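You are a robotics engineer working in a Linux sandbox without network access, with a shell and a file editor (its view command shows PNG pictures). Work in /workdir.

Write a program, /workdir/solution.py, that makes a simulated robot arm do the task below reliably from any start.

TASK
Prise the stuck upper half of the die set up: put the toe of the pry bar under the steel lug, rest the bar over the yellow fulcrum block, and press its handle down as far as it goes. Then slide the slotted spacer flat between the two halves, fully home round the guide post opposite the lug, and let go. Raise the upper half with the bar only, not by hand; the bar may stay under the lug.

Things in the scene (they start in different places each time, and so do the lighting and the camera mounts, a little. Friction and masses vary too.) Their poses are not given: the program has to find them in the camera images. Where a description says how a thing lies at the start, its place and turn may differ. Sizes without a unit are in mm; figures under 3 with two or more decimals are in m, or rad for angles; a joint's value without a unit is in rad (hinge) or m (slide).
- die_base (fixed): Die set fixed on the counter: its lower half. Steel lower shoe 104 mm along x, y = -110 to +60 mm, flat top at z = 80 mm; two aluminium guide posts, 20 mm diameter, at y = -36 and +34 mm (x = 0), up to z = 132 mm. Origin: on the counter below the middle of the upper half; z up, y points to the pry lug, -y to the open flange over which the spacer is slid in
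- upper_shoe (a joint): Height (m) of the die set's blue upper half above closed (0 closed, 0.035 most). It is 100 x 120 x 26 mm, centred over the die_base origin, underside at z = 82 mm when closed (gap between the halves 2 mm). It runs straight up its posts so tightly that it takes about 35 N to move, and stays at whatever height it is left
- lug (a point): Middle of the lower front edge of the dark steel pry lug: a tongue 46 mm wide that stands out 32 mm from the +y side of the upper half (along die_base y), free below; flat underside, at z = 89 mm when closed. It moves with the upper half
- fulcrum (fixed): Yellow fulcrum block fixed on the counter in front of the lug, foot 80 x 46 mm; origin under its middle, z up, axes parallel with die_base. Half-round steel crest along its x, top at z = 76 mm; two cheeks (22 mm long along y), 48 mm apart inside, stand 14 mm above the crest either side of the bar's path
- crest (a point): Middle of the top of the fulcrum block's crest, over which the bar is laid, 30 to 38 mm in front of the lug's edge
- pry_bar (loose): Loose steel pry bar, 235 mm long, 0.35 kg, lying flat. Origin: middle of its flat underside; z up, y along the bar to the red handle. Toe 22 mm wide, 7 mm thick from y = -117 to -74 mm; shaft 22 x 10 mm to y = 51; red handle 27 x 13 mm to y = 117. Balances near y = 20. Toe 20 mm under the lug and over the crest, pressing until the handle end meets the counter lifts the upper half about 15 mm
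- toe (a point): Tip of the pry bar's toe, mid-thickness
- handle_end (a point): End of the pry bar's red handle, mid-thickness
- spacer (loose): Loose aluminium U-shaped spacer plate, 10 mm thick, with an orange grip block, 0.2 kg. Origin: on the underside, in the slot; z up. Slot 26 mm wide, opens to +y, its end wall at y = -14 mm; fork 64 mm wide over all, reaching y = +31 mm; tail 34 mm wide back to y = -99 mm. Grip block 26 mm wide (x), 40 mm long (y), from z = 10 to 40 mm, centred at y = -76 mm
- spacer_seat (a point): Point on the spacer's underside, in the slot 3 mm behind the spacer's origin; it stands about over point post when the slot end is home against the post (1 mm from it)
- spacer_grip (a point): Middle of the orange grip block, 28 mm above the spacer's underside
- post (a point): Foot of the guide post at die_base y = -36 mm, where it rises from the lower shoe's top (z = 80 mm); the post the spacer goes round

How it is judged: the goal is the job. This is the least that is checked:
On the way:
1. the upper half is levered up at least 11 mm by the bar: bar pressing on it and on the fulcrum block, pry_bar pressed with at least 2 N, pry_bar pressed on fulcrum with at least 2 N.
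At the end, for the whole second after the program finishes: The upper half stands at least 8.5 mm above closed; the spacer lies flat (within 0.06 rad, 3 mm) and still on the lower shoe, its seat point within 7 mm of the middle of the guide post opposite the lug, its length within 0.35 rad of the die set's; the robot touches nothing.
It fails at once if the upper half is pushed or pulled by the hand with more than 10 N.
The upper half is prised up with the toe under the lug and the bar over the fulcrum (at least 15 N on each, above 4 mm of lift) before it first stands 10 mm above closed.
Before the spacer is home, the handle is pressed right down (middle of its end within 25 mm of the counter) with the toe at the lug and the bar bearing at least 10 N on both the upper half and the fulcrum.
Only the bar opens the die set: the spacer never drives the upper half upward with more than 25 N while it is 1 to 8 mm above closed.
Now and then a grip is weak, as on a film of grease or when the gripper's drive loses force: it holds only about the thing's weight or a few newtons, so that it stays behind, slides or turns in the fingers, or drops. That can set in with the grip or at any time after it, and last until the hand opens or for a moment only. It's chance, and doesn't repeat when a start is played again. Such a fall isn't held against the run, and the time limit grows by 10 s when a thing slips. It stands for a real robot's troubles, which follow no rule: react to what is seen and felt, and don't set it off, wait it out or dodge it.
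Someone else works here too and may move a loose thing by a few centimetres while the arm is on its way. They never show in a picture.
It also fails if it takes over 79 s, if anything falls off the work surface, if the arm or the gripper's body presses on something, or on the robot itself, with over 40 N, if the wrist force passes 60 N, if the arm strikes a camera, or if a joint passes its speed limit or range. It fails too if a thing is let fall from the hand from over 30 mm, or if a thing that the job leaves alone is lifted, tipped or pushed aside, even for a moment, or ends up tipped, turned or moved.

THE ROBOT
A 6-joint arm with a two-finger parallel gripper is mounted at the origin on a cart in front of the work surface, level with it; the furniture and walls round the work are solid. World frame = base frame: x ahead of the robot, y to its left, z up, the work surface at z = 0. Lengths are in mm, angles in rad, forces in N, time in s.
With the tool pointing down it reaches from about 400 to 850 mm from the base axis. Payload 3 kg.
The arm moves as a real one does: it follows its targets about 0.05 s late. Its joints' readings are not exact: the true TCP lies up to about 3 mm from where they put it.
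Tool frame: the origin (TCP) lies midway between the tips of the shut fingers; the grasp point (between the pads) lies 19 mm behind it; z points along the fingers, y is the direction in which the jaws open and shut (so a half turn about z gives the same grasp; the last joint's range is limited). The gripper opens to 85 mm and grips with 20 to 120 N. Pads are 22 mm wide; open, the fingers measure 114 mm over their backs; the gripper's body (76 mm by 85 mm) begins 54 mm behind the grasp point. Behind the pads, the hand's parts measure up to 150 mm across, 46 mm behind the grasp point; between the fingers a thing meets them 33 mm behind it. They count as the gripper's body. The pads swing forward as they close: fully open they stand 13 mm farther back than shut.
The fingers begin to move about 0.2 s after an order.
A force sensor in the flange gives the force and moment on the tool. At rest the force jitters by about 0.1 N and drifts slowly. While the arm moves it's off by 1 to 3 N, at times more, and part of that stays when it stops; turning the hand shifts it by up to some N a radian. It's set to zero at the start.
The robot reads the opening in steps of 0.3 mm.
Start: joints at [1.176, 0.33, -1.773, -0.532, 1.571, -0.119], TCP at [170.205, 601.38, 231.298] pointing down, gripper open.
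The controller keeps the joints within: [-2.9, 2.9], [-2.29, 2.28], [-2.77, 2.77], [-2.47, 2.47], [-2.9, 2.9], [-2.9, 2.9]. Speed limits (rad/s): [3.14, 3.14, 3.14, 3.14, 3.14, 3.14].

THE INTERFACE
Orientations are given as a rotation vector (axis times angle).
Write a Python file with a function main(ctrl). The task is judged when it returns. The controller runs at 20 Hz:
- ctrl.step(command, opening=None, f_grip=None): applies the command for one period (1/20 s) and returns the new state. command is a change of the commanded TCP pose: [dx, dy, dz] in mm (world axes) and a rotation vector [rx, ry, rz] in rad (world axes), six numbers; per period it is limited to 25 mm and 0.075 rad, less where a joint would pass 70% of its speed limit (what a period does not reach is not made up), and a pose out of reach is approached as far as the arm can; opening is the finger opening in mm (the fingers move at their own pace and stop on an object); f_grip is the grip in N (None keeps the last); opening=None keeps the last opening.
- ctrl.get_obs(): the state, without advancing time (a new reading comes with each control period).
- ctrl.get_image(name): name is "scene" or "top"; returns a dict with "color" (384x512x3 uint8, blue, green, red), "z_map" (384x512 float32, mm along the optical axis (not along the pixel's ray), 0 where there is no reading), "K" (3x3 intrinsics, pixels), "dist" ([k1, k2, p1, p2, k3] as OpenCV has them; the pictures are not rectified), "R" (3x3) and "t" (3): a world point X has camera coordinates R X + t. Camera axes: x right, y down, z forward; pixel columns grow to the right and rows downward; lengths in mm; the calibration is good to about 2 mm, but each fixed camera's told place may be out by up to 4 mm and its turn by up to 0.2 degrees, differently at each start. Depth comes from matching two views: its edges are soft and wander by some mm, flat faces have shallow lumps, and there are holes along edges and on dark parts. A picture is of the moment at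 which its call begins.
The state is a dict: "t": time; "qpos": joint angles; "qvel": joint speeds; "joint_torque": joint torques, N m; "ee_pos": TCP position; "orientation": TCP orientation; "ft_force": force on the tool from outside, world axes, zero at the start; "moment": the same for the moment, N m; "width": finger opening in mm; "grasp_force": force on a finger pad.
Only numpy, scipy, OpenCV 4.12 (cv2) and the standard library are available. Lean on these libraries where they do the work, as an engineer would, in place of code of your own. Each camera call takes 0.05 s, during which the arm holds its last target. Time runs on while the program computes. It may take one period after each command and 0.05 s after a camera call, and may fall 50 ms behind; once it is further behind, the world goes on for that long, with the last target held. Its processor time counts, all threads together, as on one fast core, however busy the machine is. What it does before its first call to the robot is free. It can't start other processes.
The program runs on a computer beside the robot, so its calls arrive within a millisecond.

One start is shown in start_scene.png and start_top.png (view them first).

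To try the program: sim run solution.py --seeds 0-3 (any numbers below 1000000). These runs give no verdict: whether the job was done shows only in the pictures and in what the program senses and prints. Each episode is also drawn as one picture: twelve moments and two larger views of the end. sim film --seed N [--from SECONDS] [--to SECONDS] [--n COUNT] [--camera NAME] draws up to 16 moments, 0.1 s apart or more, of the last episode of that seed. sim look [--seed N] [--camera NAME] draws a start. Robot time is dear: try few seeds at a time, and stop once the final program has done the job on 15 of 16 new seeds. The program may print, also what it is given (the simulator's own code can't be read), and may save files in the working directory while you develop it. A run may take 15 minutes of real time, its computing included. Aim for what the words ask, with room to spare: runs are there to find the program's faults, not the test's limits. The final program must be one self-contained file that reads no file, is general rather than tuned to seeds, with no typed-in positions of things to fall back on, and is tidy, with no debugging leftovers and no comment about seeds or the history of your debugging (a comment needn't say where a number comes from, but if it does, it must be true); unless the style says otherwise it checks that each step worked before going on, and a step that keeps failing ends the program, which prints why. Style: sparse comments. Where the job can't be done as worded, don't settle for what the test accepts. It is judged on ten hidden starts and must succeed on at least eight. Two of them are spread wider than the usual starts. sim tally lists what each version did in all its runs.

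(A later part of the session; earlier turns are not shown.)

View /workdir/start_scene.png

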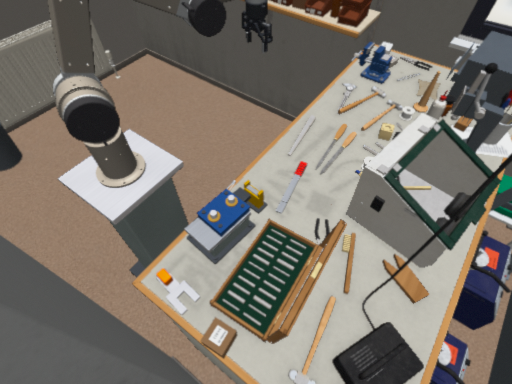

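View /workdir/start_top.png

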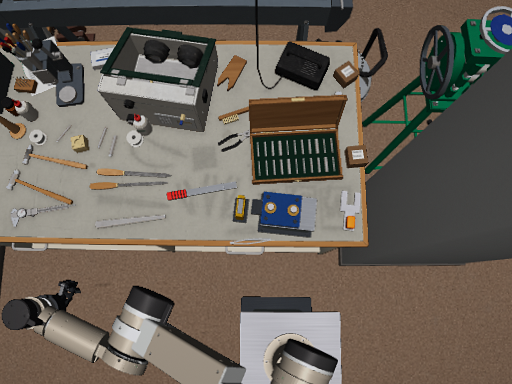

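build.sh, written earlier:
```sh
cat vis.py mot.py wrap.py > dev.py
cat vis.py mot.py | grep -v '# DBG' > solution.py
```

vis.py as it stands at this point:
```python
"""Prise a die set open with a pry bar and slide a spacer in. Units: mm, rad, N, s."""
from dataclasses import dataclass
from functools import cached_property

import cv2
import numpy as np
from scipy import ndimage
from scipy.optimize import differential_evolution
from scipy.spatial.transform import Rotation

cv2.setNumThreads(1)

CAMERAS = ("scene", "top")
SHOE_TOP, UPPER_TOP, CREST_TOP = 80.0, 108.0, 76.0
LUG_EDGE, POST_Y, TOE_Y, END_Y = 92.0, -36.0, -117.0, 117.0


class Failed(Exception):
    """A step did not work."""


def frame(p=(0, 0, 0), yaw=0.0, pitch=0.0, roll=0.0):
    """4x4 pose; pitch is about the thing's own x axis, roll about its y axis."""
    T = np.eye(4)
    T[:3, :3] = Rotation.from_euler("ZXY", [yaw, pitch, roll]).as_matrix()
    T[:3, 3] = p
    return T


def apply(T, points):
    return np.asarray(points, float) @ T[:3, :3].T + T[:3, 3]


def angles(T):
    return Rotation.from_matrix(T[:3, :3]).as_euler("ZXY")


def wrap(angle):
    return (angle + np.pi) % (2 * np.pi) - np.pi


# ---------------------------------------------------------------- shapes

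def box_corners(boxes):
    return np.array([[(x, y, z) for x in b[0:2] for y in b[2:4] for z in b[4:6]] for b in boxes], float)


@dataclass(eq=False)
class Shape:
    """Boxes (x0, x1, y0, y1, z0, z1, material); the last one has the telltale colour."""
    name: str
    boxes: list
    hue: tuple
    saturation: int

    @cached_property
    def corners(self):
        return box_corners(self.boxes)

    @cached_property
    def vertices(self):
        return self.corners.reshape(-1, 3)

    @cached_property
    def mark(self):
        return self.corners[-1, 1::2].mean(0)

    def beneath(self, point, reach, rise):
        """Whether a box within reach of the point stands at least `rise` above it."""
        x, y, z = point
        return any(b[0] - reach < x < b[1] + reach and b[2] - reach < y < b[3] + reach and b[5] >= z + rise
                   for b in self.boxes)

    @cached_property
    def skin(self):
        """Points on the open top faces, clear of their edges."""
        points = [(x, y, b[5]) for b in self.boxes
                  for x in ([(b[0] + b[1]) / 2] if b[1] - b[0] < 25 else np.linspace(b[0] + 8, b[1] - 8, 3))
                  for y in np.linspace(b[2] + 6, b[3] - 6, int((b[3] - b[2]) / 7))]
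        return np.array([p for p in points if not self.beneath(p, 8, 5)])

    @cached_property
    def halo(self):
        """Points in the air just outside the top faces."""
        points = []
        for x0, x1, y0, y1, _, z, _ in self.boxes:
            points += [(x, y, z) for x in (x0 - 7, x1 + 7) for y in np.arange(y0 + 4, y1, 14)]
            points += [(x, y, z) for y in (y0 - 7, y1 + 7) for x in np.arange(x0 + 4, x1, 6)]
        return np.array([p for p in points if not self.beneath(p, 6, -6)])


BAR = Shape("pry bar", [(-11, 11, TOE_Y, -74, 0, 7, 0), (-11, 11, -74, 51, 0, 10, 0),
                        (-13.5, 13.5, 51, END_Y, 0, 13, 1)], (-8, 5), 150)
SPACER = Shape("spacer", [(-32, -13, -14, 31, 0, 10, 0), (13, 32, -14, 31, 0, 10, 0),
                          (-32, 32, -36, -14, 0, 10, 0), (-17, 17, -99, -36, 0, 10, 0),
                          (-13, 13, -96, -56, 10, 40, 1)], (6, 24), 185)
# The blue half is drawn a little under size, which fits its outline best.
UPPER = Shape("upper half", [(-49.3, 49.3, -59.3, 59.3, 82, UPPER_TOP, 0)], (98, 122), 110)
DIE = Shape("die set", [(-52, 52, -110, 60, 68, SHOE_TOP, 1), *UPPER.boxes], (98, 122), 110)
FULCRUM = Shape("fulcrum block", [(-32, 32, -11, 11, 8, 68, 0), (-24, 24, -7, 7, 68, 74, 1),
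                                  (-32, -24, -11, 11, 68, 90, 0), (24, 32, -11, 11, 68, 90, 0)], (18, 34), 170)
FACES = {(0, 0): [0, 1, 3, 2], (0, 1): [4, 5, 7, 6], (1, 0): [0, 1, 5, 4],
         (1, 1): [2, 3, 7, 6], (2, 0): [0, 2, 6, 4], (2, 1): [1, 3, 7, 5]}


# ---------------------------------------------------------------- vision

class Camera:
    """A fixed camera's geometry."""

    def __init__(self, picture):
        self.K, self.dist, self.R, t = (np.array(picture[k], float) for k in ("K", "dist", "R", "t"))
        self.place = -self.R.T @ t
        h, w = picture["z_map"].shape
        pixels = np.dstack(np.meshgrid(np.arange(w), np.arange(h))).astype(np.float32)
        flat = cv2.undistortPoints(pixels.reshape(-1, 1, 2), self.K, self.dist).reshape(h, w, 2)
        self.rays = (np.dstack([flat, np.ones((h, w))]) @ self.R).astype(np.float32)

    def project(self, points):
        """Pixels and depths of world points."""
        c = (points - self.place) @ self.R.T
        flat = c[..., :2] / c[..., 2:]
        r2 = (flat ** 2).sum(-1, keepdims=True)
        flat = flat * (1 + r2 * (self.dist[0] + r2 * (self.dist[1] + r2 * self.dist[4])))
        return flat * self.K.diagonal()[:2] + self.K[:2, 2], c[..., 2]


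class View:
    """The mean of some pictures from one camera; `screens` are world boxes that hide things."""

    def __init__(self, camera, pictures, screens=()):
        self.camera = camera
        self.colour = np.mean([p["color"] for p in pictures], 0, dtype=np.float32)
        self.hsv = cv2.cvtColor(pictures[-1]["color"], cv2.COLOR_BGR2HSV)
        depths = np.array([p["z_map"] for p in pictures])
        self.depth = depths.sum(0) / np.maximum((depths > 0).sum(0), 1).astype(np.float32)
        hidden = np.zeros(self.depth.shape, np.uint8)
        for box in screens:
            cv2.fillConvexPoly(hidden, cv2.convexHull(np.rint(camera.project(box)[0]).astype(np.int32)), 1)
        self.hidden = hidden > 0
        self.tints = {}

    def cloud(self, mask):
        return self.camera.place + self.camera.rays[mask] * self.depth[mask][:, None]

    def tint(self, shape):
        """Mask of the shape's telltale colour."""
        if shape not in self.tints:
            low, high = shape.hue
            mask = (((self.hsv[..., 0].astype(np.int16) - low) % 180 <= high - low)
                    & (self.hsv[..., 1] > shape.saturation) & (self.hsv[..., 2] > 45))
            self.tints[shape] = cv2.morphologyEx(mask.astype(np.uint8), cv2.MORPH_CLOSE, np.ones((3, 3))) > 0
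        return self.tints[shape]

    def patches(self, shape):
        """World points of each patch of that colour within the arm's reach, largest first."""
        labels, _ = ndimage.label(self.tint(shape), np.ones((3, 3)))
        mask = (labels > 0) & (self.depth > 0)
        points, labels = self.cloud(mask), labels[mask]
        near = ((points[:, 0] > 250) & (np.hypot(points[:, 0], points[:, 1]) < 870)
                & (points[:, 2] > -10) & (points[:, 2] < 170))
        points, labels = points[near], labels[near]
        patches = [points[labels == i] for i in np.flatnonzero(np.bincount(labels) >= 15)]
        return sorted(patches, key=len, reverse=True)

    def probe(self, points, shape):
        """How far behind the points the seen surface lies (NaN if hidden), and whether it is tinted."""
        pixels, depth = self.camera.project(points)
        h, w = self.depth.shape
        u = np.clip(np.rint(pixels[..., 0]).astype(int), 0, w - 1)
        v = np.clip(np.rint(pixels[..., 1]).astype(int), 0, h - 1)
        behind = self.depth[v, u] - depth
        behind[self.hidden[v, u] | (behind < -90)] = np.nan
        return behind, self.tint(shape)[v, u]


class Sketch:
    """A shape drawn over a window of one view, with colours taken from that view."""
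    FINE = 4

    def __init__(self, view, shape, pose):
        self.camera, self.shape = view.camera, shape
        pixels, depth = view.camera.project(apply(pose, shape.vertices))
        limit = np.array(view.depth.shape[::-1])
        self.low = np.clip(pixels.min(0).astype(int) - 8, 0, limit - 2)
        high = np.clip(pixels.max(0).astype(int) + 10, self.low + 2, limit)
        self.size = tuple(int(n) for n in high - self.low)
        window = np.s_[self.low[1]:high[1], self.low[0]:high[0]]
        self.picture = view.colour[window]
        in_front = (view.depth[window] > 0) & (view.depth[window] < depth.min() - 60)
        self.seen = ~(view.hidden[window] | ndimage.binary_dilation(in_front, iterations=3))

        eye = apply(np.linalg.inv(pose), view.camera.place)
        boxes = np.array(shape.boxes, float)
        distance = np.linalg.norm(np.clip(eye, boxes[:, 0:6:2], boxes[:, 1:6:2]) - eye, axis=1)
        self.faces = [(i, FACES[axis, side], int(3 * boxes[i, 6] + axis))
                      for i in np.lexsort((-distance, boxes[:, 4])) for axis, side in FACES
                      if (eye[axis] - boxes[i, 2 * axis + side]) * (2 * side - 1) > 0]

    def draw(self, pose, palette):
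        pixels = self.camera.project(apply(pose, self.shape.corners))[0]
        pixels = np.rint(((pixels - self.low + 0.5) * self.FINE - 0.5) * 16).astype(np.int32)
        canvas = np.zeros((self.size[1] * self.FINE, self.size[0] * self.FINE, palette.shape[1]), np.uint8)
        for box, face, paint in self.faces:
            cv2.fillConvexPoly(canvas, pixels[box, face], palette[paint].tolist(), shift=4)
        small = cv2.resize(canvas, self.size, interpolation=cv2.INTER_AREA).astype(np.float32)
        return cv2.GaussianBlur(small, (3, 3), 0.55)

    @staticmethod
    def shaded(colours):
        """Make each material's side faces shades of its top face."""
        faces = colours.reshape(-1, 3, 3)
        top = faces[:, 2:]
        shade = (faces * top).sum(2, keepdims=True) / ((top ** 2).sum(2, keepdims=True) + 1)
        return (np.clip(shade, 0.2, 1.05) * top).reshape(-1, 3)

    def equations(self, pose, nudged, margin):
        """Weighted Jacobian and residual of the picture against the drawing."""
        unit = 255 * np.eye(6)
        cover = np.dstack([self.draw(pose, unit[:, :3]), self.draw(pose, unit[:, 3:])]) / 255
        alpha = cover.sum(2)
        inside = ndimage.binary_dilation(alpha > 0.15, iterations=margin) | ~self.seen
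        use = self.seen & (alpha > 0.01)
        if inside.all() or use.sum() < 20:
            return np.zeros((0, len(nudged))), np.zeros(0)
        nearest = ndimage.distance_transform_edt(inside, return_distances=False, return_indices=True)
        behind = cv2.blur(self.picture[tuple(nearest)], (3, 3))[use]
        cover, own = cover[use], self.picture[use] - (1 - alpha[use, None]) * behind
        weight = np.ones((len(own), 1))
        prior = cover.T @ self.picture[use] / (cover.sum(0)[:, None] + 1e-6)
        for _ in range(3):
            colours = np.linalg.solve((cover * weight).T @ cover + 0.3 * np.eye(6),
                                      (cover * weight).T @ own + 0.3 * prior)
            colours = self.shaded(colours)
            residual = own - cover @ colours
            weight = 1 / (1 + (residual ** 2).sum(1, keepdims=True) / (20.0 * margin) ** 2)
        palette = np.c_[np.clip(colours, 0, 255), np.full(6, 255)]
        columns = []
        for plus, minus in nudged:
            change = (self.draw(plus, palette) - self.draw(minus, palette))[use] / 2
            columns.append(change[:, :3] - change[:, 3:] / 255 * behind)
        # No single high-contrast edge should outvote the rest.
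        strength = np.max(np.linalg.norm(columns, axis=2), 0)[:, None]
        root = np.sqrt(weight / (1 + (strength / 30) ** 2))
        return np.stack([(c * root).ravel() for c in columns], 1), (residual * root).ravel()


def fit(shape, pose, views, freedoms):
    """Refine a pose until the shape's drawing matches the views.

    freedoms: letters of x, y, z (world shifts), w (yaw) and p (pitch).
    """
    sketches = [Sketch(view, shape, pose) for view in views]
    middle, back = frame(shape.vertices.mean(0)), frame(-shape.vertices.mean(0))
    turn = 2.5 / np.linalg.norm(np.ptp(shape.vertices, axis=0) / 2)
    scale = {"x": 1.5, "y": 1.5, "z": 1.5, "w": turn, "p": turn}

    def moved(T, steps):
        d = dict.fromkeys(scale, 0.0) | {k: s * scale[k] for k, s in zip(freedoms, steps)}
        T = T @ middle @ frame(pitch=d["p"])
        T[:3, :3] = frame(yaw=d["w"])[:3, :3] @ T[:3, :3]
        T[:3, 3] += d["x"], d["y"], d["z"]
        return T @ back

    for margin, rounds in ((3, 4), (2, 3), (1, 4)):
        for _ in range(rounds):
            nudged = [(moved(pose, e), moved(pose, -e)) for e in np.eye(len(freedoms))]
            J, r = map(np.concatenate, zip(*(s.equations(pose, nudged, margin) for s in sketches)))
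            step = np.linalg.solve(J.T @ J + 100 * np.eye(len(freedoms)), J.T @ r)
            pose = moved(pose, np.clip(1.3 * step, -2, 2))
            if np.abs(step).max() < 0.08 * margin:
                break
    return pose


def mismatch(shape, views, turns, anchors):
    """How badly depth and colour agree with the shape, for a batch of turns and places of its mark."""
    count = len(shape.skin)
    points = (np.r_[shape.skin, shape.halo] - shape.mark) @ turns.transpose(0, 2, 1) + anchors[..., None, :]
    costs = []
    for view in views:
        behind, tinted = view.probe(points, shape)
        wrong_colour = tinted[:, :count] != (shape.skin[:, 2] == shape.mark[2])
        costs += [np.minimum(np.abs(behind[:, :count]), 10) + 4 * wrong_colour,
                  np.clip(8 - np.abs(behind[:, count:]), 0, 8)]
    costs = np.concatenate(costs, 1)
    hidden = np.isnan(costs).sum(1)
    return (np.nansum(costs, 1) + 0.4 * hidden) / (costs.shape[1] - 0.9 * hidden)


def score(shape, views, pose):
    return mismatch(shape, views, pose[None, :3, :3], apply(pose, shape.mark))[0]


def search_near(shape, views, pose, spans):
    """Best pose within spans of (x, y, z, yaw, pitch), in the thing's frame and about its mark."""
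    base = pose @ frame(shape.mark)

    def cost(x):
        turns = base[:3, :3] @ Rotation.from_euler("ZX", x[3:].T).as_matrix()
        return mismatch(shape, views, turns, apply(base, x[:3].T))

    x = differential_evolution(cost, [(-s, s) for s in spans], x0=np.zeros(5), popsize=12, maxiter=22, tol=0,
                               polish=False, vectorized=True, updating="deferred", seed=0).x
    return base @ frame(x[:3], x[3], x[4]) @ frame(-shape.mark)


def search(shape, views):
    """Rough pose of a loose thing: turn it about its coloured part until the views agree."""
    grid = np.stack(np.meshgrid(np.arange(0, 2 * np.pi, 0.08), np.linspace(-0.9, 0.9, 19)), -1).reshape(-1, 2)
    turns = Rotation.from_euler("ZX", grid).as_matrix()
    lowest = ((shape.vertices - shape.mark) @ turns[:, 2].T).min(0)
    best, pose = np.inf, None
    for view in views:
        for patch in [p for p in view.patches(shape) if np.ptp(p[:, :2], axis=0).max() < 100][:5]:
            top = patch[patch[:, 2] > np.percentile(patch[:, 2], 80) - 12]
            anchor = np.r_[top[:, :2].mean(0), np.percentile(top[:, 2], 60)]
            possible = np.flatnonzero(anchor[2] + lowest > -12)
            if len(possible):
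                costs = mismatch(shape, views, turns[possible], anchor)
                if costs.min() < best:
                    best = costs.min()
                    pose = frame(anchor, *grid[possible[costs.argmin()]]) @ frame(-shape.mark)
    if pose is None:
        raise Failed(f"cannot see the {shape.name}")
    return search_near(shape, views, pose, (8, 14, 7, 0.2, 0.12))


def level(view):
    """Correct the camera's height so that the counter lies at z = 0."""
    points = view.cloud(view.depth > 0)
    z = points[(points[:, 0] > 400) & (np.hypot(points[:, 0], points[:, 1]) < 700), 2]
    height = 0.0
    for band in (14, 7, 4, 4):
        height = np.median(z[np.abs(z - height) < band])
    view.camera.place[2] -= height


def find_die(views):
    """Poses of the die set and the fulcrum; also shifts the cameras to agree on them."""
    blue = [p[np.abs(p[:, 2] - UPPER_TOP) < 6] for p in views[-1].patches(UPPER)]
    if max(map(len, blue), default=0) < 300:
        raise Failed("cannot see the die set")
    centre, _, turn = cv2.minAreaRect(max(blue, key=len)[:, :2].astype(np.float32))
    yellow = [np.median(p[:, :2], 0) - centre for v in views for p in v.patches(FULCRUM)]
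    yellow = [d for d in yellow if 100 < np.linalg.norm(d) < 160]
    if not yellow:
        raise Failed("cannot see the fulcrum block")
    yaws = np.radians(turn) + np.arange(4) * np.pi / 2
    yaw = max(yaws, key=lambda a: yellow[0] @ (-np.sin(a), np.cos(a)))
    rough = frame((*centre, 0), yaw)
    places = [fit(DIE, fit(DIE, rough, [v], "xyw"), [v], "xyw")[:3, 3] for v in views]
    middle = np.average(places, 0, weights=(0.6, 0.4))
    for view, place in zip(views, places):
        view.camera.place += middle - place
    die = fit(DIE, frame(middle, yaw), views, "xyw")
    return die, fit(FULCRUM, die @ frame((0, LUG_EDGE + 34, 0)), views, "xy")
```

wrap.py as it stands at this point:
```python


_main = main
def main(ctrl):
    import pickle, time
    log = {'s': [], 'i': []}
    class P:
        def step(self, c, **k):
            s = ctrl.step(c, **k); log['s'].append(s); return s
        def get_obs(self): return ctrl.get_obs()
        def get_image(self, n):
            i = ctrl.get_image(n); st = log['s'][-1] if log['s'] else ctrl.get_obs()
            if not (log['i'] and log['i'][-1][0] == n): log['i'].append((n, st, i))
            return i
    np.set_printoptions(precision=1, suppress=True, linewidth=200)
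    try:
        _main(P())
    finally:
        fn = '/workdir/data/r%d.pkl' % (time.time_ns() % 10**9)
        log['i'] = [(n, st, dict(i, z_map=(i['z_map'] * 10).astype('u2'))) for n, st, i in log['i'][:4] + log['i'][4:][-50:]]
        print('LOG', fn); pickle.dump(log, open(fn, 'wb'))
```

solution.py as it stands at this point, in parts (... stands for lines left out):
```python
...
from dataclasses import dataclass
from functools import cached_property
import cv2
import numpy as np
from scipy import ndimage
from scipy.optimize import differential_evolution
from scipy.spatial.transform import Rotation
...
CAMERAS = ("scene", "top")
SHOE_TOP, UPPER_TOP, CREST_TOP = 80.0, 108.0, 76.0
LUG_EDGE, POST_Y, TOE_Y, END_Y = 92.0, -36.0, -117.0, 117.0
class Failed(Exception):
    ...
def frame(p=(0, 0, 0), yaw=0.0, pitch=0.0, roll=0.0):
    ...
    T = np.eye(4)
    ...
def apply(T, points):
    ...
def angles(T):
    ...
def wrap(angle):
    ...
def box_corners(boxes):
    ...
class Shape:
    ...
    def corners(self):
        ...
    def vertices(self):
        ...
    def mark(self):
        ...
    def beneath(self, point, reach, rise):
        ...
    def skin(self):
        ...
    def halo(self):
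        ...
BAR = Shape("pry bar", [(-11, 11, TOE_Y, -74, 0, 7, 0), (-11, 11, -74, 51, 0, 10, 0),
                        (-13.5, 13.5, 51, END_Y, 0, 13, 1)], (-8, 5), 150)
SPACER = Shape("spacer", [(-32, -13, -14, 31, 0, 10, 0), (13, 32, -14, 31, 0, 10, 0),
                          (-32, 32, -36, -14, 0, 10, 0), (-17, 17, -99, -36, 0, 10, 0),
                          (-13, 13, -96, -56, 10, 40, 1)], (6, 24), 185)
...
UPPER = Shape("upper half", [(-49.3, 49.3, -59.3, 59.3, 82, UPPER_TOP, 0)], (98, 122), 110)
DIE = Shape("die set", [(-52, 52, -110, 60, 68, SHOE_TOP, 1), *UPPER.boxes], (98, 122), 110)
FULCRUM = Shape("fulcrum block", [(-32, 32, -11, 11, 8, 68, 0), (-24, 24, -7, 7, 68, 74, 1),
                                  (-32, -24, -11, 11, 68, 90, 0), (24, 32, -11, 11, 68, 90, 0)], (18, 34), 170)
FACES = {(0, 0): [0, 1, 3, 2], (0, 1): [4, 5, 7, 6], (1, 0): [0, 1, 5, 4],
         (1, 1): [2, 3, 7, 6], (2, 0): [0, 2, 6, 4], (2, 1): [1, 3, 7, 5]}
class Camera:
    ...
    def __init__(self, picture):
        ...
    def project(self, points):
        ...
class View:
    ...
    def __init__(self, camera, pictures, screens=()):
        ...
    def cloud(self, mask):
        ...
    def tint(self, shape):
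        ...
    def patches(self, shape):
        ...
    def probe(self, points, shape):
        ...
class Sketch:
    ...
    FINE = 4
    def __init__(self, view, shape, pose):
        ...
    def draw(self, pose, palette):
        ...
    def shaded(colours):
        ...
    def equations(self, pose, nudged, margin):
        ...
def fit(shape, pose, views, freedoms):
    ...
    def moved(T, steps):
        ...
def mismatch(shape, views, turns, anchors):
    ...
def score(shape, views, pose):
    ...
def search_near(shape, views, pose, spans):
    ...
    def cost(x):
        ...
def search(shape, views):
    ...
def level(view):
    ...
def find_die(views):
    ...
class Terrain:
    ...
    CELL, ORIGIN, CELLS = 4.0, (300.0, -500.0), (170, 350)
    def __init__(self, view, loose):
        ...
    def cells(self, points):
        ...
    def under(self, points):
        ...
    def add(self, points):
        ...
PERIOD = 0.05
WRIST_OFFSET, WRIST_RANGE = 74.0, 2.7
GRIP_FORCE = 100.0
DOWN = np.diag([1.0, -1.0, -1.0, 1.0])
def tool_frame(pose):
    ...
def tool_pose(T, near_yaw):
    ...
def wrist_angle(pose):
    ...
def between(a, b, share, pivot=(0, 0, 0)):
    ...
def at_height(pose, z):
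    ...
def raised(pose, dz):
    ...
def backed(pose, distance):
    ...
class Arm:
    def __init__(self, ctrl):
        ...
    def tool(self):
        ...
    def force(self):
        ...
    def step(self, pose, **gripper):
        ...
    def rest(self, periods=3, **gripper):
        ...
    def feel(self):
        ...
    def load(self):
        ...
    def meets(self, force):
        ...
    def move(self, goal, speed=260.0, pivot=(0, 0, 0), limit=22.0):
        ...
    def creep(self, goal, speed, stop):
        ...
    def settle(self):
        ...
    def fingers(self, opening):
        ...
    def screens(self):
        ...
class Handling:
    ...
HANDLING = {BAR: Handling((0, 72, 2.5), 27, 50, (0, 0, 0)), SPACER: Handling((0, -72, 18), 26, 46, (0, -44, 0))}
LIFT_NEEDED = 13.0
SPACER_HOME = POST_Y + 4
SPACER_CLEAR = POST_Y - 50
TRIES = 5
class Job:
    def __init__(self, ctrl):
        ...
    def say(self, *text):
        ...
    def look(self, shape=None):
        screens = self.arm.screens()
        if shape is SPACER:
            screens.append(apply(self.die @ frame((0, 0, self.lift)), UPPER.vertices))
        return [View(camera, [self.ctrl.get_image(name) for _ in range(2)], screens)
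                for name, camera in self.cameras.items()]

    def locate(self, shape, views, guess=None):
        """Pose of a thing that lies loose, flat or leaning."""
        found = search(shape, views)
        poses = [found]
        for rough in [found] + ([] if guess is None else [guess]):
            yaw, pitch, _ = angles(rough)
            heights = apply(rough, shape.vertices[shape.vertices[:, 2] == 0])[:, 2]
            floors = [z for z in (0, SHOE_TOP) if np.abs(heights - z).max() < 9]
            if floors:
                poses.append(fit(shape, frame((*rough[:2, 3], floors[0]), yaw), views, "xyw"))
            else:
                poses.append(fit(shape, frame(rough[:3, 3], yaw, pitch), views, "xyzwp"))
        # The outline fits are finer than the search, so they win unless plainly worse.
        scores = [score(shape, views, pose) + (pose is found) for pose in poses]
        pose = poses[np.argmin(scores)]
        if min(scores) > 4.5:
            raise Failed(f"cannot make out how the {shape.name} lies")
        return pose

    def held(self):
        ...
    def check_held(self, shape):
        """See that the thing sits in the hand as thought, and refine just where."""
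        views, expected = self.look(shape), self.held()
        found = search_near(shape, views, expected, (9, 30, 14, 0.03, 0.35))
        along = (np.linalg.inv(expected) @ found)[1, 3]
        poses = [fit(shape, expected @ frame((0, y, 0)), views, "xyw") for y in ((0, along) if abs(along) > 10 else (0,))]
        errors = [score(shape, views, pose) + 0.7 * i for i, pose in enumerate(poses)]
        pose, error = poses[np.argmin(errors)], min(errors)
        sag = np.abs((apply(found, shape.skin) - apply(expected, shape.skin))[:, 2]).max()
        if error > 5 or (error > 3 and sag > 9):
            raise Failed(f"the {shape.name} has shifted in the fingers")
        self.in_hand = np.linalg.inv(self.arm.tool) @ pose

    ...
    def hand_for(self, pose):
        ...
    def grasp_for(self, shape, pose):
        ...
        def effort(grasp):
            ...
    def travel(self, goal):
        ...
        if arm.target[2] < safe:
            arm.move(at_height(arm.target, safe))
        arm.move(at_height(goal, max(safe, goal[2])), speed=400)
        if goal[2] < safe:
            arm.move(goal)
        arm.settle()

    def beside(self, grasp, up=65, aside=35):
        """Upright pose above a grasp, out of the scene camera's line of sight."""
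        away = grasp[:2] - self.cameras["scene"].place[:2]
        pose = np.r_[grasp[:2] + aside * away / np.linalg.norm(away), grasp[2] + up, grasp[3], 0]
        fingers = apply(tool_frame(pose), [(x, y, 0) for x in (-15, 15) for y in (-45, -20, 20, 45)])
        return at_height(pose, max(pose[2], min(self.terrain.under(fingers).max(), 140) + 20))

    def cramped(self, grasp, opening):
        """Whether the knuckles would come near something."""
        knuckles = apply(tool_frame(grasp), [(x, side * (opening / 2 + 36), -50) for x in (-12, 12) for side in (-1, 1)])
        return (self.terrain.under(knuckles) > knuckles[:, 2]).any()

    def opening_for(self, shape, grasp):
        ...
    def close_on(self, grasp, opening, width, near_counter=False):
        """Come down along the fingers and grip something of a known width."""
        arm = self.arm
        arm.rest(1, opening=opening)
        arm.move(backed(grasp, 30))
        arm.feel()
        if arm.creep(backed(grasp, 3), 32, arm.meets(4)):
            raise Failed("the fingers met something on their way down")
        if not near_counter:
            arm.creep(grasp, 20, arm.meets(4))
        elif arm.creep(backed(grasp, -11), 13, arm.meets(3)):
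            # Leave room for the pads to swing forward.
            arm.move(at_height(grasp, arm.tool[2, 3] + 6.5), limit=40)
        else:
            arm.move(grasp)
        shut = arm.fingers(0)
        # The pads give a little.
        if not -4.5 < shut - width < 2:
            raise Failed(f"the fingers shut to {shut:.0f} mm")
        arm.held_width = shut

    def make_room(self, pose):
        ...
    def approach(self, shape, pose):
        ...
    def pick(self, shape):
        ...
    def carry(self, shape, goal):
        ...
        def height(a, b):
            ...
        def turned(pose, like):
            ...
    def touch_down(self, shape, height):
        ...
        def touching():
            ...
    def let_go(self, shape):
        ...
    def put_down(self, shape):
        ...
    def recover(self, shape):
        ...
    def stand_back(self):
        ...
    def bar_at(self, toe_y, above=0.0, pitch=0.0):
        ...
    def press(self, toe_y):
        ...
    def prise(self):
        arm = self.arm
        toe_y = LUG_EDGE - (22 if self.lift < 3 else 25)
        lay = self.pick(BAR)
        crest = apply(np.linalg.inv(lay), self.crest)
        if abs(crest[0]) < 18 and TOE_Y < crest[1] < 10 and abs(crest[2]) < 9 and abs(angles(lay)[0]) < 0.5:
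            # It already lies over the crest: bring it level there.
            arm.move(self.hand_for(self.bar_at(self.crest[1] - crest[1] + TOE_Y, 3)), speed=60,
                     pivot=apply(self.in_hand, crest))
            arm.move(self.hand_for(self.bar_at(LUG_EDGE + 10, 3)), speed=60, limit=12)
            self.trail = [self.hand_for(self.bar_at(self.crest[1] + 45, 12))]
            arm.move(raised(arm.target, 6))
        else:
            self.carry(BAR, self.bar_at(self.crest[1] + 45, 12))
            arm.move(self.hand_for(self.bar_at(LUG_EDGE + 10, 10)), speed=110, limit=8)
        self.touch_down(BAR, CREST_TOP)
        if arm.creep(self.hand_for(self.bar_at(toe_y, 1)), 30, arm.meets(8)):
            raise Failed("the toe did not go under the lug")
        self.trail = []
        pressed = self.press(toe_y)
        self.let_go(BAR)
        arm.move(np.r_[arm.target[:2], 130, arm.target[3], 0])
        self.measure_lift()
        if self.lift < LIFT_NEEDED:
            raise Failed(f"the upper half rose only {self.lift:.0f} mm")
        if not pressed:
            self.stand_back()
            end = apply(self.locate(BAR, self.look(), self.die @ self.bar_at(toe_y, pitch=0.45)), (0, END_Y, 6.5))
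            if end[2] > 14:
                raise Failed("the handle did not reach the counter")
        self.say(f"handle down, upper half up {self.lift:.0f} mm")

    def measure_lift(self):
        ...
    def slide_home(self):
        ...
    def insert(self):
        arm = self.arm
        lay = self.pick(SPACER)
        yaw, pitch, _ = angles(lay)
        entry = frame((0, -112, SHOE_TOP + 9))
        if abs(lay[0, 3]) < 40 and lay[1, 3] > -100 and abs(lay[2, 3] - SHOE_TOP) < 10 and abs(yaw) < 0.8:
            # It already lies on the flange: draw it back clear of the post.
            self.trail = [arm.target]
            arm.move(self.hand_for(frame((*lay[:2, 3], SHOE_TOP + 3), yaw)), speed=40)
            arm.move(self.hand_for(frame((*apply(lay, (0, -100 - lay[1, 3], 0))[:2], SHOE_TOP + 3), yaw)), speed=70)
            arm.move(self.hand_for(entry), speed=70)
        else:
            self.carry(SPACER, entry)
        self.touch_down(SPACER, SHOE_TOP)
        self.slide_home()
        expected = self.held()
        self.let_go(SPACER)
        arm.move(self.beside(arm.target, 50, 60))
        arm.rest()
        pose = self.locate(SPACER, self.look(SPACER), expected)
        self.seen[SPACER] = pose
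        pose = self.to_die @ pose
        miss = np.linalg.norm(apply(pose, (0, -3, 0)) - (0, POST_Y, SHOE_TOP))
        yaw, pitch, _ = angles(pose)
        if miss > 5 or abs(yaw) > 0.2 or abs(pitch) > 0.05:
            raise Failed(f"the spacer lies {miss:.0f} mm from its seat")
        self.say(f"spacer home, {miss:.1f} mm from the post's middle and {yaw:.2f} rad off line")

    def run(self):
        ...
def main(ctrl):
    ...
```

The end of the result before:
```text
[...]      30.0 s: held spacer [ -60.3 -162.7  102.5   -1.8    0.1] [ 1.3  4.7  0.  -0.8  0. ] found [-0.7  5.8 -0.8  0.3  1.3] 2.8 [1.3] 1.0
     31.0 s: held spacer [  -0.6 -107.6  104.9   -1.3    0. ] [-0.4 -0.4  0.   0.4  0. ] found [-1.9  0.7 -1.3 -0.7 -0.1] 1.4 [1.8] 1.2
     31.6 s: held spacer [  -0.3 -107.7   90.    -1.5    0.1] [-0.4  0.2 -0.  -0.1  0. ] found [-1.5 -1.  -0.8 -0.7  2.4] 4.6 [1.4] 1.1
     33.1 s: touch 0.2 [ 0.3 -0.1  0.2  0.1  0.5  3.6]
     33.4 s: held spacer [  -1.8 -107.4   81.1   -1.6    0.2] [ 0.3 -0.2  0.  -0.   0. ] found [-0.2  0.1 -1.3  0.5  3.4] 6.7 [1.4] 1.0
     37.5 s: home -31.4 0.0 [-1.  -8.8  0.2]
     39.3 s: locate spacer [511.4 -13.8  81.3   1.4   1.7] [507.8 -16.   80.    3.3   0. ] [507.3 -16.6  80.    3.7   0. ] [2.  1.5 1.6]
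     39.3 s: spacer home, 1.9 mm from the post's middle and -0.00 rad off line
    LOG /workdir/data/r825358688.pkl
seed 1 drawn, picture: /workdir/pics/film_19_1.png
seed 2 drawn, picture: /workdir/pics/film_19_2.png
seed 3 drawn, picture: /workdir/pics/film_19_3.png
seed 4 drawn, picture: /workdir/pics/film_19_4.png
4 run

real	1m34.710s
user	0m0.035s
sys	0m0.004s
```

```bash
cd /workdir; python3 - <<'E'
def rep(a,b):
    global s
    assert s.count(a)==1,(s.count(a),a)
    s=s.replace(a,b)
s=open('vis.py').read()
rep("def search(shape, views):","def search(shape, views, decoys):")
rep('''until the views agree."""
''','''until the views agree.

    decoys: (place, radius) of fixed parts whose colour is much the same.
    """
''')
rep("""            possible = np.flatnonzero(anchor[2] + lowest > -12)
            if len(possible):
""","""            possible = np.flatnonzero(anchor[2] + lowest > -12)
            if len(possible) and all(np.linalg.norm(anchor - place) > radius for place, radius in decoys):
""")
rep("(np.nansum(costs, 1) + 0.4 * hidden) / (costs.shape[1] - 0.9 * hidden)","(np.nansum(costs, 1) + 0.4 * hidden) / (costs.shape[1] - 0.9 * hidden)")
open('vis.py','w').write(s)
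s=open('mot.py').read()
rep('''    def locate(self, shape, views, guess=None):
        """Pose of a thing that lies loose, flat or leaning."""
        found = search(shape, views)
''','''    def locate(self, shape, views, guess=None, trust=0.0):
        """Pose of a thing that lies loose, flat or leaning; `trust` favours the fit from the guess."""
        brass = [(apply(self.die, (0, y, UPPER_TOP + self.lift)), 25) for y in (POST_Y, 34)]
        yellow = [(apply(self.die, self.crest), 45)]
        found = search(shape, views, brass + yellow if shape is SPACER else ())
''')
rep("        pose = poses[np.argmin(scores)]\n","        scores[-1] -= trust\n        pose = poses[np.argmin(scores)]\n")
rep('''        for _ in range(3):
            self.travel(self.beside(self.grasp_for(shape, pose)))
''','''        for up, aside in ((70, 40), (110, 60), (110, 60)):
            self.travel(self.beside(self.grasp_for(shape, pose), up, aside))
''')
rep("def beside(self, grasp, up=65, aside=35):","def beside(self, grasp, up, aside):")
rep("side * (opening / 2 + 36), -50) for x in (-12, 12)","side * (opening / 2 + 38), -42) for x in (-14, 14)")
rep("arm.tool[2, 3] + 6.5","arm.tool[2, 3] + 5.5")
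rep("toe_y = LUG_EDGE - (22 if self.lift < 3 else 25)","toe_y = LUG_EDGE - (23 if self.lift < 3 else 26)")
rep('''        arm.move(self.beside(arm.target, 50, 60))
        arm.rest()
        pose = self.locate(SPACER, self.look(SPACER), expected)
''','''        arm.move(self.beside(arm.target - 75 * np.r_[self.die[:3, 1], 0, 0], 50, 50))
        arm.rest()
        pose = self.locate(SPACER, self.look(SPACER), expected, trust=0.5)
''')
open('mot.py','w').write(s)
s=open('wrap.py').read()
s=s.replace("""            s = ctrl.step(c, **k); log['s'].append(s); return s""","""            if k.get('opening') is not None:
                if k['opening'] == 0: J['n'] += 1; J['t0'] = J['t']
                J['on'] = False
            for inj in INJ:
                if inj[0] == J['n'] and inj not in J['done'] and J['t'] > J['t0'] + inj[1] and J['w'] < 30:
                    J['done'].append(inj); J['on'] = True; J['end'] = J['t'] + inj[3]; J['w0'] = J['w']
                    k = dict(opening=inj[2]); print('INJECT', J['t'])
            if J['on'] and J['t'] > J['end']: J['on'] = False; k = dict(opening=0)
            s = ctrl.step(c, **k); log['s'].append(s); J['t'] = s['t']; J['w'] = s['width']
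            if J['on']: s = dict(s, width=J['w0'], grasp_force=98)
            return s""")
s=s.replace("    class P:","    J = dict(n=0, t=0, t0=0, w=85, on=False, done=[])\n    class P:").replace("_main = main","INJ = []\n_main = main")
open('wrap.py','w').write(s)
E
sh build.sh
cat > inj.sh <<'E'
# name seed injections
sed "s/^INJ = \[\]/INJ = $3/" dev.py > inj_$1.py; sim run inj_$1.py --seeds $2 > out_$1.txt 2>&1
E
sh inj.sh a 5 "[(1,5.9,26.9,99)]" &
sh inj.sh b 6 "[(1,10.6,26.9,99),(3,4.3,25.9,99)]" &
wait; cut -c1-210 out_a.txt out_b.txt
```

```text
seed 5: ran (41.53 s, 0.58 s of it while the program computed)
  peaks (forces smoothed over 0.04 s; joint_speed as a share of its limit): {'wrist_N': 36.15, 'joint_speed': 0.43}
  printed:
      0.0 s: locate pry bar [ 594.2  284.4   -0.4 -169.9   -0.9] [ 595.4  284.4    0.  -171.3    0. ] [2.  1.3]
      0.0 s: locate spacer [ 454.2 -224.6   -0.9   70.1   -0.2] [ 451.9 -225.     0.    69.7    0. ] [1.9 1. ]
      4.5 s: locate pry bar [ 593.3  285.    -0.7 -169.4   -0.4] [ 595.4  285.1    0.  -171.7    0. ] [ 595.4  285.     0.  -171.7    0. ] [2.2 1.8 1.8]
      7.0 s: counter -2.1 -3.4
      7.7 s: grip 23.712 98 [-2.4 -0.8  2. ] 4.9
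      7.7 s: plan [27]
      8.4 s: held pry bar [ 137.2  327.6   23.4 -172.8    0. ] [ 0.3 -3.4  0.  -0.2 -0. ] found [ 1.7 -0.6 -2.6 -0.   1.2] 4.9 [1.8] 1.1
     12.8 s: held pry bar [ -4.9 290.3  88.    0.5  -0. ] [-4.5  3.8  0.   0.6  0. ] found [-1.7  4.3 -1.4  0.7  0.5] 2.3 [1.5] 0.9
     15.5 s: touch 1.5 [1.1 0.7 0.8 1.4 2.  2.3]
     15.8 s: held pry bar [ -0.1 219.6  77.5  -0.4   0. ] [ 0.3  0.8 -0.  -0.4 -0. ] found [ 0.7  2.8 -1.3 -0.4  0.1] 1.5 [1.1] 0.8
     20.3 s: press 0.471 0.451 [ 0.  2.  1.  2.  1.  1.  3. 18. 19. 19. 20. 20. 20. 20. 20. 20. 20. 21. 20. 20. 21. 20. 21. 21. 21. 21. 22. 21. 21. 21. 22. 27.]
     22.0 s: lift 19.1 19.1
     22.0 s: handle down, upper half up 19 mm
     25.4 s: locate spacer [ 454.2 -222.9   -1.3   67.5   -1.2] [ 452.1 -224.9    0.    69.4    0. ] [ 451.9 -224.9   -0.    69.4    0. ] [1.9 1.1 1.1]
     27.9 s: grip 24.024 97 [-4.9  2.7 10.4] 18.9
     27.9 s: plan [119]
     28.6 s: held spacer [ -12.2 -183.1   24.4   69.5   -0.1] [ 0.  1.  0.  1. -0.] found [ 4.3 35.9  9.5  1.6 12.9] 14.7 [2.4 2.7] 1.7
     29.9 s: held spacer [ -14.1 -182.2   99.8   69.9    0.2] [-0.5 -0.6  0.   0.3  0. ] found [-6.8 -3.3  5.6 -0.4  3.9] 7.3 [2.2] 1.6
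     31.6 s: held spacer [   0.2 -110.1  100.9    0.9    0.1] [-1.5 -0.6  0.  -0.8 -0. ] found [-3.6 -0.5 -1.8  0.7  0.2] 2.1 [1.4] 1.1
     32.1 s: held spacer [  -1.1 -112.    91.     0.6   -0.1] [ 0.3  0.3 -0.   0.   0. ] found [-1.2  3.1 -1.2  1.5 -0.1] 1.3 [1.6] 0.9
     33.5 s: touch 0.2 [-0.  -0.6 -0.3 -0.5  0.2  3.6]
     33.9 s: held spacer [  -2.5 -111.5   81.2    0.5    0. ] [-0.  -0.3  0.  -0.1  0. ] found [-1.5  1.8  0.  -0.3  3.4] 5.5 [1.5] 1.0
     38.0 s: home -31.4 0.0 [-1.1 -8.5  0.8]
     39.9 s: locate spacer [460.  -73.3  80.6   2.7   1.2] [462.4 -74.4  80.    1.3   0. ] [462.7 -74.5  80.    1.    0. ] [1.9 1.1 0.6]
     39.9 s: spacer home, 1.1 mm from the post's middle and 0.00 rad off line
    LOG /workdir/data/r685273345.pkl
seed 5 drawn, picture: /workdir/pics/film_21_5.png
1 run
seed 6: ran (39.82 s, 0.62 s of it while the program computed)
  peaks (forces smoothed over 0.04 s; joint_speed as a share of its limit): {'wrist_N': 29.86, 'joint_speed': 0.41}
  printed:
      0.0 s: locate pry bar [559.8 270.5   0.7 -87.4  -0.4] [557.  272.1   0.  -86.5   0. ] [2.  1.4]
      0.0 s: locate spacer [ 452.5 -222.2   -0.7  100.    -0.2] [ 454.  -223.6    0.   100.7    0. ] [1.9 1.1]
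      3.6 s: locate pry bar [562.4 271.2   1.4 -87.7  -0.2] [558.2 272.7   0.  -86.3   0. ] [557.7 272.5   0.  -86.4   0. ] [2.2 1.5 1.5]
      6.1 s: counter -2.0 -3.4
      6.8 s: grip 23.712 99 [3.5 0.8 3.3] 5.1
      6.8 s: plan [28]
      7.5 s: held pry bar [ 66.  252.1  23.6 -82.6  -0.2] [-0.8 -2.8 -0.   1.8  0. ] found [ 0.6  2.6 -1.8  1.   1.1] 3.9 [1.8] 1.0
     10.2 s: held pry bar [ -0.4 288.6  87.9   1.1   0. ] [ 1.3  3.2  0.  -0.8  0. ] found [-2.3  5.5 -2.9  0.3  1. ] 4.8 [1.8] 0.9
     12.9 s: touch 2.0 [1.5 1.4 1.6 1.7 1.9 2.5]
     13.2 s: held pry bar [  0.2 219.8  77.1  -0.2   0. ] [ 0.3  0.9  0.  -0.2  0. ] found [ 0.7  0.9 -0.7  0.7 -0.5] 1.7 [1.] 0.8
     17.6 s: press 0.462 0.445 [ 0.  2.  1.  2.  2.  2.  3. 17. 18. 18. 18. 18. 18. 18. 18. 19. 19. 18. 18. 18. 18. 19. 18. 19. 18. 18. 18. 18. 18. 18. 25.]
     19.2 s: lift 17.2 17.8
     19.2 s: handle down, upper half up 17 mm
     22.4 s: locate spacer [ 450.8 -223.9    1.2  100.3    1. ] [ 453.4 -223.5    0.   100.7    0. ] [ 453.5 -223.4    0.   100.7    0. ] [2.1 1.3 1.3]
     24.9 s: grip 24.024 97 [-2.2  1.   6.4] 18.9
     24.9 s: plan [42, 117]
     25.6 s: held spacer [ -18.2 -246.2   24.3  103.9   -0. ] [ 2.5  1.   0.   1.3 -0. ] found [ -0.8  -8.7 -16.3  -1.4  -7.4] 19.6 [2.8] 1.6
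     28.8 s: held spacer [  24.6 -187.9   97.7    1.4    0. ] [-2.   4.2 -0.   0.1  0. ] found [-3.2  5.6 -0.7  0.9  0.7] 1.8 [1.1] 0.8
     29.8 s: held spacer [  -0.3 -107.5   98.4    1.1   -0.1] [-0.9  0.2  0.  -0.2 -0. ] found [-0.8  3.5 -1.4  0.9  2.2] 4.9 [1.5] 0.9
     30.4 s: held spacer [  -0.  -107.3   90.9    1.2   -0.2] [-0.  -0.4 -0.  -0.  -0. ] found [-1.4  2.5 -1.4  0.1  3.1] 6.4 [1.5] 1.0
     31.9 s: touch 0.6 [-0.5 -1.4 -0.3  0.5  2.8  6.1]
     32.2 s: held spacer [  -1.5 -106.8   81.3    0.9   -0. ] [ 0.2 -0.1  0.  -0.3  0. ] found [-1.4  2.1 -0.9  1.4  2. ] 4.0 [1.6] 1.1
     36.3 s: home -30.8 0.0 [-1.6 -9.5  1.8]
     38.2 s: locate spacer [486.5  -7.8  78.6  -6.3   0.3] [479.2  -9.   80.   -1.8   0. ] [479.3  -9.1  80.   -1.8   0. ] [1.9 1.6 1.1]
     38.2 s: spacer home, 1.2 mm from the post's middle and 0.00 rad off line
    LOG /workdir/data/r970132883.pkl
seed 6 drawn, picture: /workdir/pics/film_20_6.png
1 run
```

```bash
cd /workdir; python3 - <<'E'
s=open('mot.py').read()
s=s.replace("if error > 5 or (error > 3 and sag > 9):","if error > 5.5 or (sag > 9 and error > max(3, score(shape, views, found) + 1.7)):")
open('mot.py','w').write(s)
s=open('wrap.py').read()
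s=s.replace("if k['opening'] == 0: J['n'] += 1; J['t0'] = J['t']","if k['opening'] == 0 and J.get('o') != 0: J['n'] += 1; J['t0'] = J['t']\n                J['o'] = k['opening']")
open('wrap.py','w').write(s)
E
sh build.sh
sh inj.sh a 7 "[(1,4.9,26.9,99)]" &
sh inj.sh b 8 "[(1,10.6,26.9,99),(3,4.3,25.9,99)]" &
wait; cut -c1-210 out_a.txt out_b.txt
```

```text
seed 7: ran (58.47 s, 0.72 s of it while the program computed)
  peaks (forces smoothed over 0.04 s; joint_speed as a share of its limit): {'wrist_N': 34.95, 'joint_speed': 0.7}
  printed:
      0.0 s: locate pry bar [568.7 250.6  -0.2 155.7  -0.5] [571.1 252.    0.  156.5   0. ] [2.  1.1]
      0.0 s: locate spacer [ 411.3 -214.7   -0.7   88.9   -0.6] [ 416.4 -218.2    0.    88.5    0. ] [1.9 1.1]
      3.6 s: locate pry bar [574.4 248.    0.6 155.9  -0.8] [571.1 252.7   0.  156.2   0. ] [571.2 252.8   0.  156.2   0. ] [2.1 1.3 1.3]
      6.1 s: counter -2.2 -3.4
      6.8 s: grip 23.712 98 [-1.2 -1.9  5. ] 4.9
      6.8 s: plan [27]
      7.4 s: held pry bar [ 81.  293.8  23.2 160.4   0.1] [ 0.8 -1.4  0.  -0.5 -0. ] found [-1.9  5.2 -1.4  1.6  0.7] 2.9 [1.4] 0.9
    INJECT 11.1667
     11.7 s: held pry bar [  3.4 304.   87.8   0.1  -0.1] [ 3.  14.1  0.   0.6  0. ] found [ -8.1  30.5  32.3   0.3 -20. ] 69.7 [4.8 5.3] 4.1
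     15.3 s: try 1 with the pry bar failed: the pry bar found no support
     22.4 s: locate pry bar [485.4 282.1   0.7  -5.7  -0.1] [485.3 283.7  -0.   -4.8   0. ] [2.1 1.3]
     23.3 s: locate pry bar [487.1 282.2   0.1  -4.9  -0.3] [485.3 283.8   0.   -4.8   0. ] [485.3 283.8   0.   -4.9   0. ] [2.  1.1 1.1]
     25.8 s: counter -2.2 -3.4
     26.5 s: grip 23.712 99 [2.3 1.  4.5] 4.7
     26.5 s: plan [27]
     27.1 s: held pry bar [ -6.7 315.7  23.7   0.5  -0.1] [-0.3 -0.  -0.   0.6 -0. ] found [ 2.   5.5 -1.8 -1.3  0.5] 2.8 [1.9] 1.0
     28.5 s: held pry bar [ -0.6 290.1  88.1   0.3  -0.1] [ 0.4  0.3  0.  -0.2  0. ] found [ 3.5  6.4 -0.7 -0.5  1.6] 3.8 [1.3] 0.9
     31.2 s: touch 1.6 [1.  1.5 1.8 1.8 2.3 2.6]
     31.5 s: held pry bar [ -0.7 219.3  77.3   0.4  -0.1] [-0.2  0.4 -0.   0.4 -0. ] found [-0.8  4.3 -2.6  0.8 -0.5] 3.6 [2.1] 1.1
     36.1 s: press 0.474 0.452 [ 0.  1.  1.  2.  2.  2.  4. 18. 20. 20. 21. 20. 20. 22. 21. 21. 21. 21. 21. 22. 21. 22. 22. 22. 21. 22. 22. 22. 23. 22. 22. 22. 32.]
     37.8 s: lift 18.5 19.5
     37.8 s: handle down, upper half up 19 mm
     40.9 s: locate spacer [ 414.7 -218.6   -0.7   90.1   -0.8] [ 416.3 -217.9    0.    88.5    0. ] [ 416.4 -217.8    0.    88.3    0. ] [2.  1.2 1.3]
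     43.4 s: grip 24.024 97 [-10.    3.6  15.4] 18.9
     43.4 s: plan [79, 135]
     44.1 s: held spacer [ -32.8 -186.6   24.1   94.    -0. ] [ 2.8  1.   0.   0.7 -0. ] found [ 9.2 -0.5 -2.2 -1.4  1.4] 4.5 [2.] 1.7
     44.8 s: held spacer [ -35.8 -187.1   59.7   95.1    0.3] [-2.2 -0.2  0.   1.1  0. ] found [ -2.8  -9.  -17.7  -0.3 -12.3] 23.3 [1.9] 1.7
     46.1 s: held spacer [ -45.4 -156.2  116.2   94.9    0.1] [ 0.4 -0.1 -0.  -0.2 -0. ] found [ 7.2 -4.6 -3.1 -1.1 -1.5] 3.7 [2.2] 1.6
     48.3 s: held spacer [  -1.1 -110.   116.8    0.9   -0.1] [-3.2  0.3  0.  -0.9  0. ] found [-3.2 -0.4 -0.8  0.8  1.1] 2.6 [1.4] 1.1
     49.0 s: held spacer [  -1.5 -111.1   91.5    0.8   -0.2] [-0.1  0.2  0.   0.1  0. ] found [-2.3  2.8 -2.1  1.6  0.4] 2.9 [1.4] 0.9
     50.5 s: touch 0.3 [0.6 0.8 1.5 0.6 3.1 5.9]
     50.8 s: held spacer [  -3.1 -110.3   81.3    0.9    0. ] [ 0.3 -0.1  0.   0.  -0. ] found [-0.1  3.5 -1.1 -0.6 -1.1] 1.6 [1.4] 1.1
     54.9 s: home -31.4 0.0 [-0.8 -8.1 -0.5]
     56.8 s: locate spacer [464.5 -64.6  79.9  -7.9   0.2] [461.3 -64.8  80.   -4.2   0. ] [461.4 -64.8  80.   -4.2   0. ] [1.8 1.2 0.7]
     56.8 s: spacer home, 0.2 mm from the post's middle and 0.01 rad off line
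    LOG /workdir/data/r632822699.pkl
seed 7 drawn, picture: /workdir/pics/film_22_7.png
1 run
seed 8: ran (43.87 s, 0.72 s of it while the program computed)
  peaks (forces smoothed over 0.04 s; joint_speed as a share of its limit): {'wrist_N': 25.44, 'joint_speed': 0.62}; upsets: ['pry_bar was moved 16 mm at 2.7 s']
  printed:
      0.0 s: locate pry bar [514.8 276.4  -0.6  69.8  -1. ] [517.4 275.6  -0.   71.1   0. ] [1.9 1.4]
      0.0 s: locate spacer [ 423.1 -179.7    0.2  104.3    0. ] [ 423.7 -181.6    0.   103.6    0. ] [1.9 1.3]
      3.2 s: locate pry bar [526.5 289.3  -0.   71.6  -0.8] [526.7 289.    0.   70.8   0. ] [521.5 279.    0.   63.9   0. ] [2.1 1.2 3.4]
      3.2 s: the pry bar is not where it was
      4.1 s: locate pry bar [526.8 287.2   0.   71.5  -1.1] [526.4 288.9  -0.   70.9   0. ] [526.3 289.    0.   70.9   0. ] [2.  1.5 1.5]
      6.7 s: counter -2.3 -3.4
      7.4 s: grip 24.024 98 [-1.5 -0.5  1.5] 4.6
      7.4 s: plan [34]
      8.1 s: held pry bar [ 66.5 204.6  23.4  65.3   0.1] [ 0.8 -0.2  0.  -0.6  0. ] found [-4.4  5.1 -1.3 -0.3  0.6] 2.4 [1.3] 1.0
     10.6 s: held pry bar [ -0.3 284.8  87.5  -0.1  -0. ] [-1.  -1.7 -0.   0.5 -0. ] found [-2.7  1.9 -2.1  1.5  0.3] 2.7 [1.9] 1.0
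     13.4 s: touch 3.1 [0.6 1.1 1.  1.2 2.2 2.5]
     13.7 s: held pry bar [  0.6 218.4  77.1  -0.3   0. ] [ 0.7 -0.3  0.  -0.3  0. ] found [ 1.   8.5 -2.7 -0.1 -0.6] 4.0 [2.1] 1.0
    INJECT 17.525
     20.3 s: press 0.597 0.441 [ 0.  2.  1.  2.  2.  4.  9. 18. 18. 19. 18. 19. 19. 19. 21. 21. 20. 20. 21. 21. 21. 22. 22. 22. 21. 21. 22. 22. 17. 13. 13. 13. 15. 14. 14. 14. 15. 14. 15. 16. 15. 16. 16. 16. 16
     17. 17. 18. 17. 21.]
     22.1 s: lift 16.7 17.5
     23.3 s: locate pry bar [460.2 263.4  49.2   2.7 -24.4] [461.2 261.2  49.9   4.7 -25.1] [461.4 260.3  50.3   4.6 -24.9] [2.9 2.4 2.2]
     23.3 s: handle down, upper half up 17 mm
     26.4 s: locate spacer [ 424.2 -180.7    0.6  103.3   -0.2] [ 423.9 -182.2    0.   103.7    0. ] [ 423.9 -182.2    0.   103.7    0. ] [1.9 1.1 1.1]
     28.9 s: grip 24.024 98 [-3.4  0.2  9.6] 18.8
     28.9 s: plan [42, 117]
     29.6 s: held spacer [ -77.2 -256.8   24.3   99.    -0. ] [ 0.   2.8  0.   0.2 -0. ] found [-1.4 -5.1  0.7  1.2  0.1] 0.8 [1.8] 1.5
     32.7 s: held spacer [ -33.1 -204.    97.8   -0.3   -0. ] [-0.2 -3.2  0.  -0.6 -0. ] found [-1.4 -3.3 -0.5  0.1  3.4] 5.9 [1.3] 1.2
     33.8 s: held spacer [  -0.2 -112.    98.5   -0.5   -0.1] [-0.3  0.8  0.  -0.  -0. ] found [-0.1  1.6 -2.4  0.4  0.7] 3.5 [1.3] 0.9
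     34.4 s: held spacer [  -0.3 -111.7   90.8   -0.3   -0.2] [-0.3  0.1  0.   0.1  0. ] found [-1.2  1.4 -1.8 -0.7 -0.1] 1.8 [1.4] 0.9
     35.8 s: touch 0.2 [0.6 0.2 0.6 0.3 2.3 5.3]
     36.1 s: held spacer [  -1.6 -111.    81.3   -0.4    0. ] [ 0.1 -0.   0.  -0.   0. ] found [ 0.2  0.6 -0.5 -0.5 -0.4] 0.7 [1.1] 1.0
     40.3 s: home -30.8 0.0 [-0.4 -8.   0.6]
     42.2 s: locate spacer [484.   51.3  78.6   3.   -0.6] [480.2  46.5  80.    5.5   0. ] [480.2  46.5  80.    5.4   0. ] [2.2 1.6 1.1]
     42.2 s: spacer home, 0.7 mm from the post's middle and 0.01 rad off line
    LOG /workdir/data/r655409019.pkl
seed 8 drawn, picture: /workdir/pics/film_23_8.png
1 run
```

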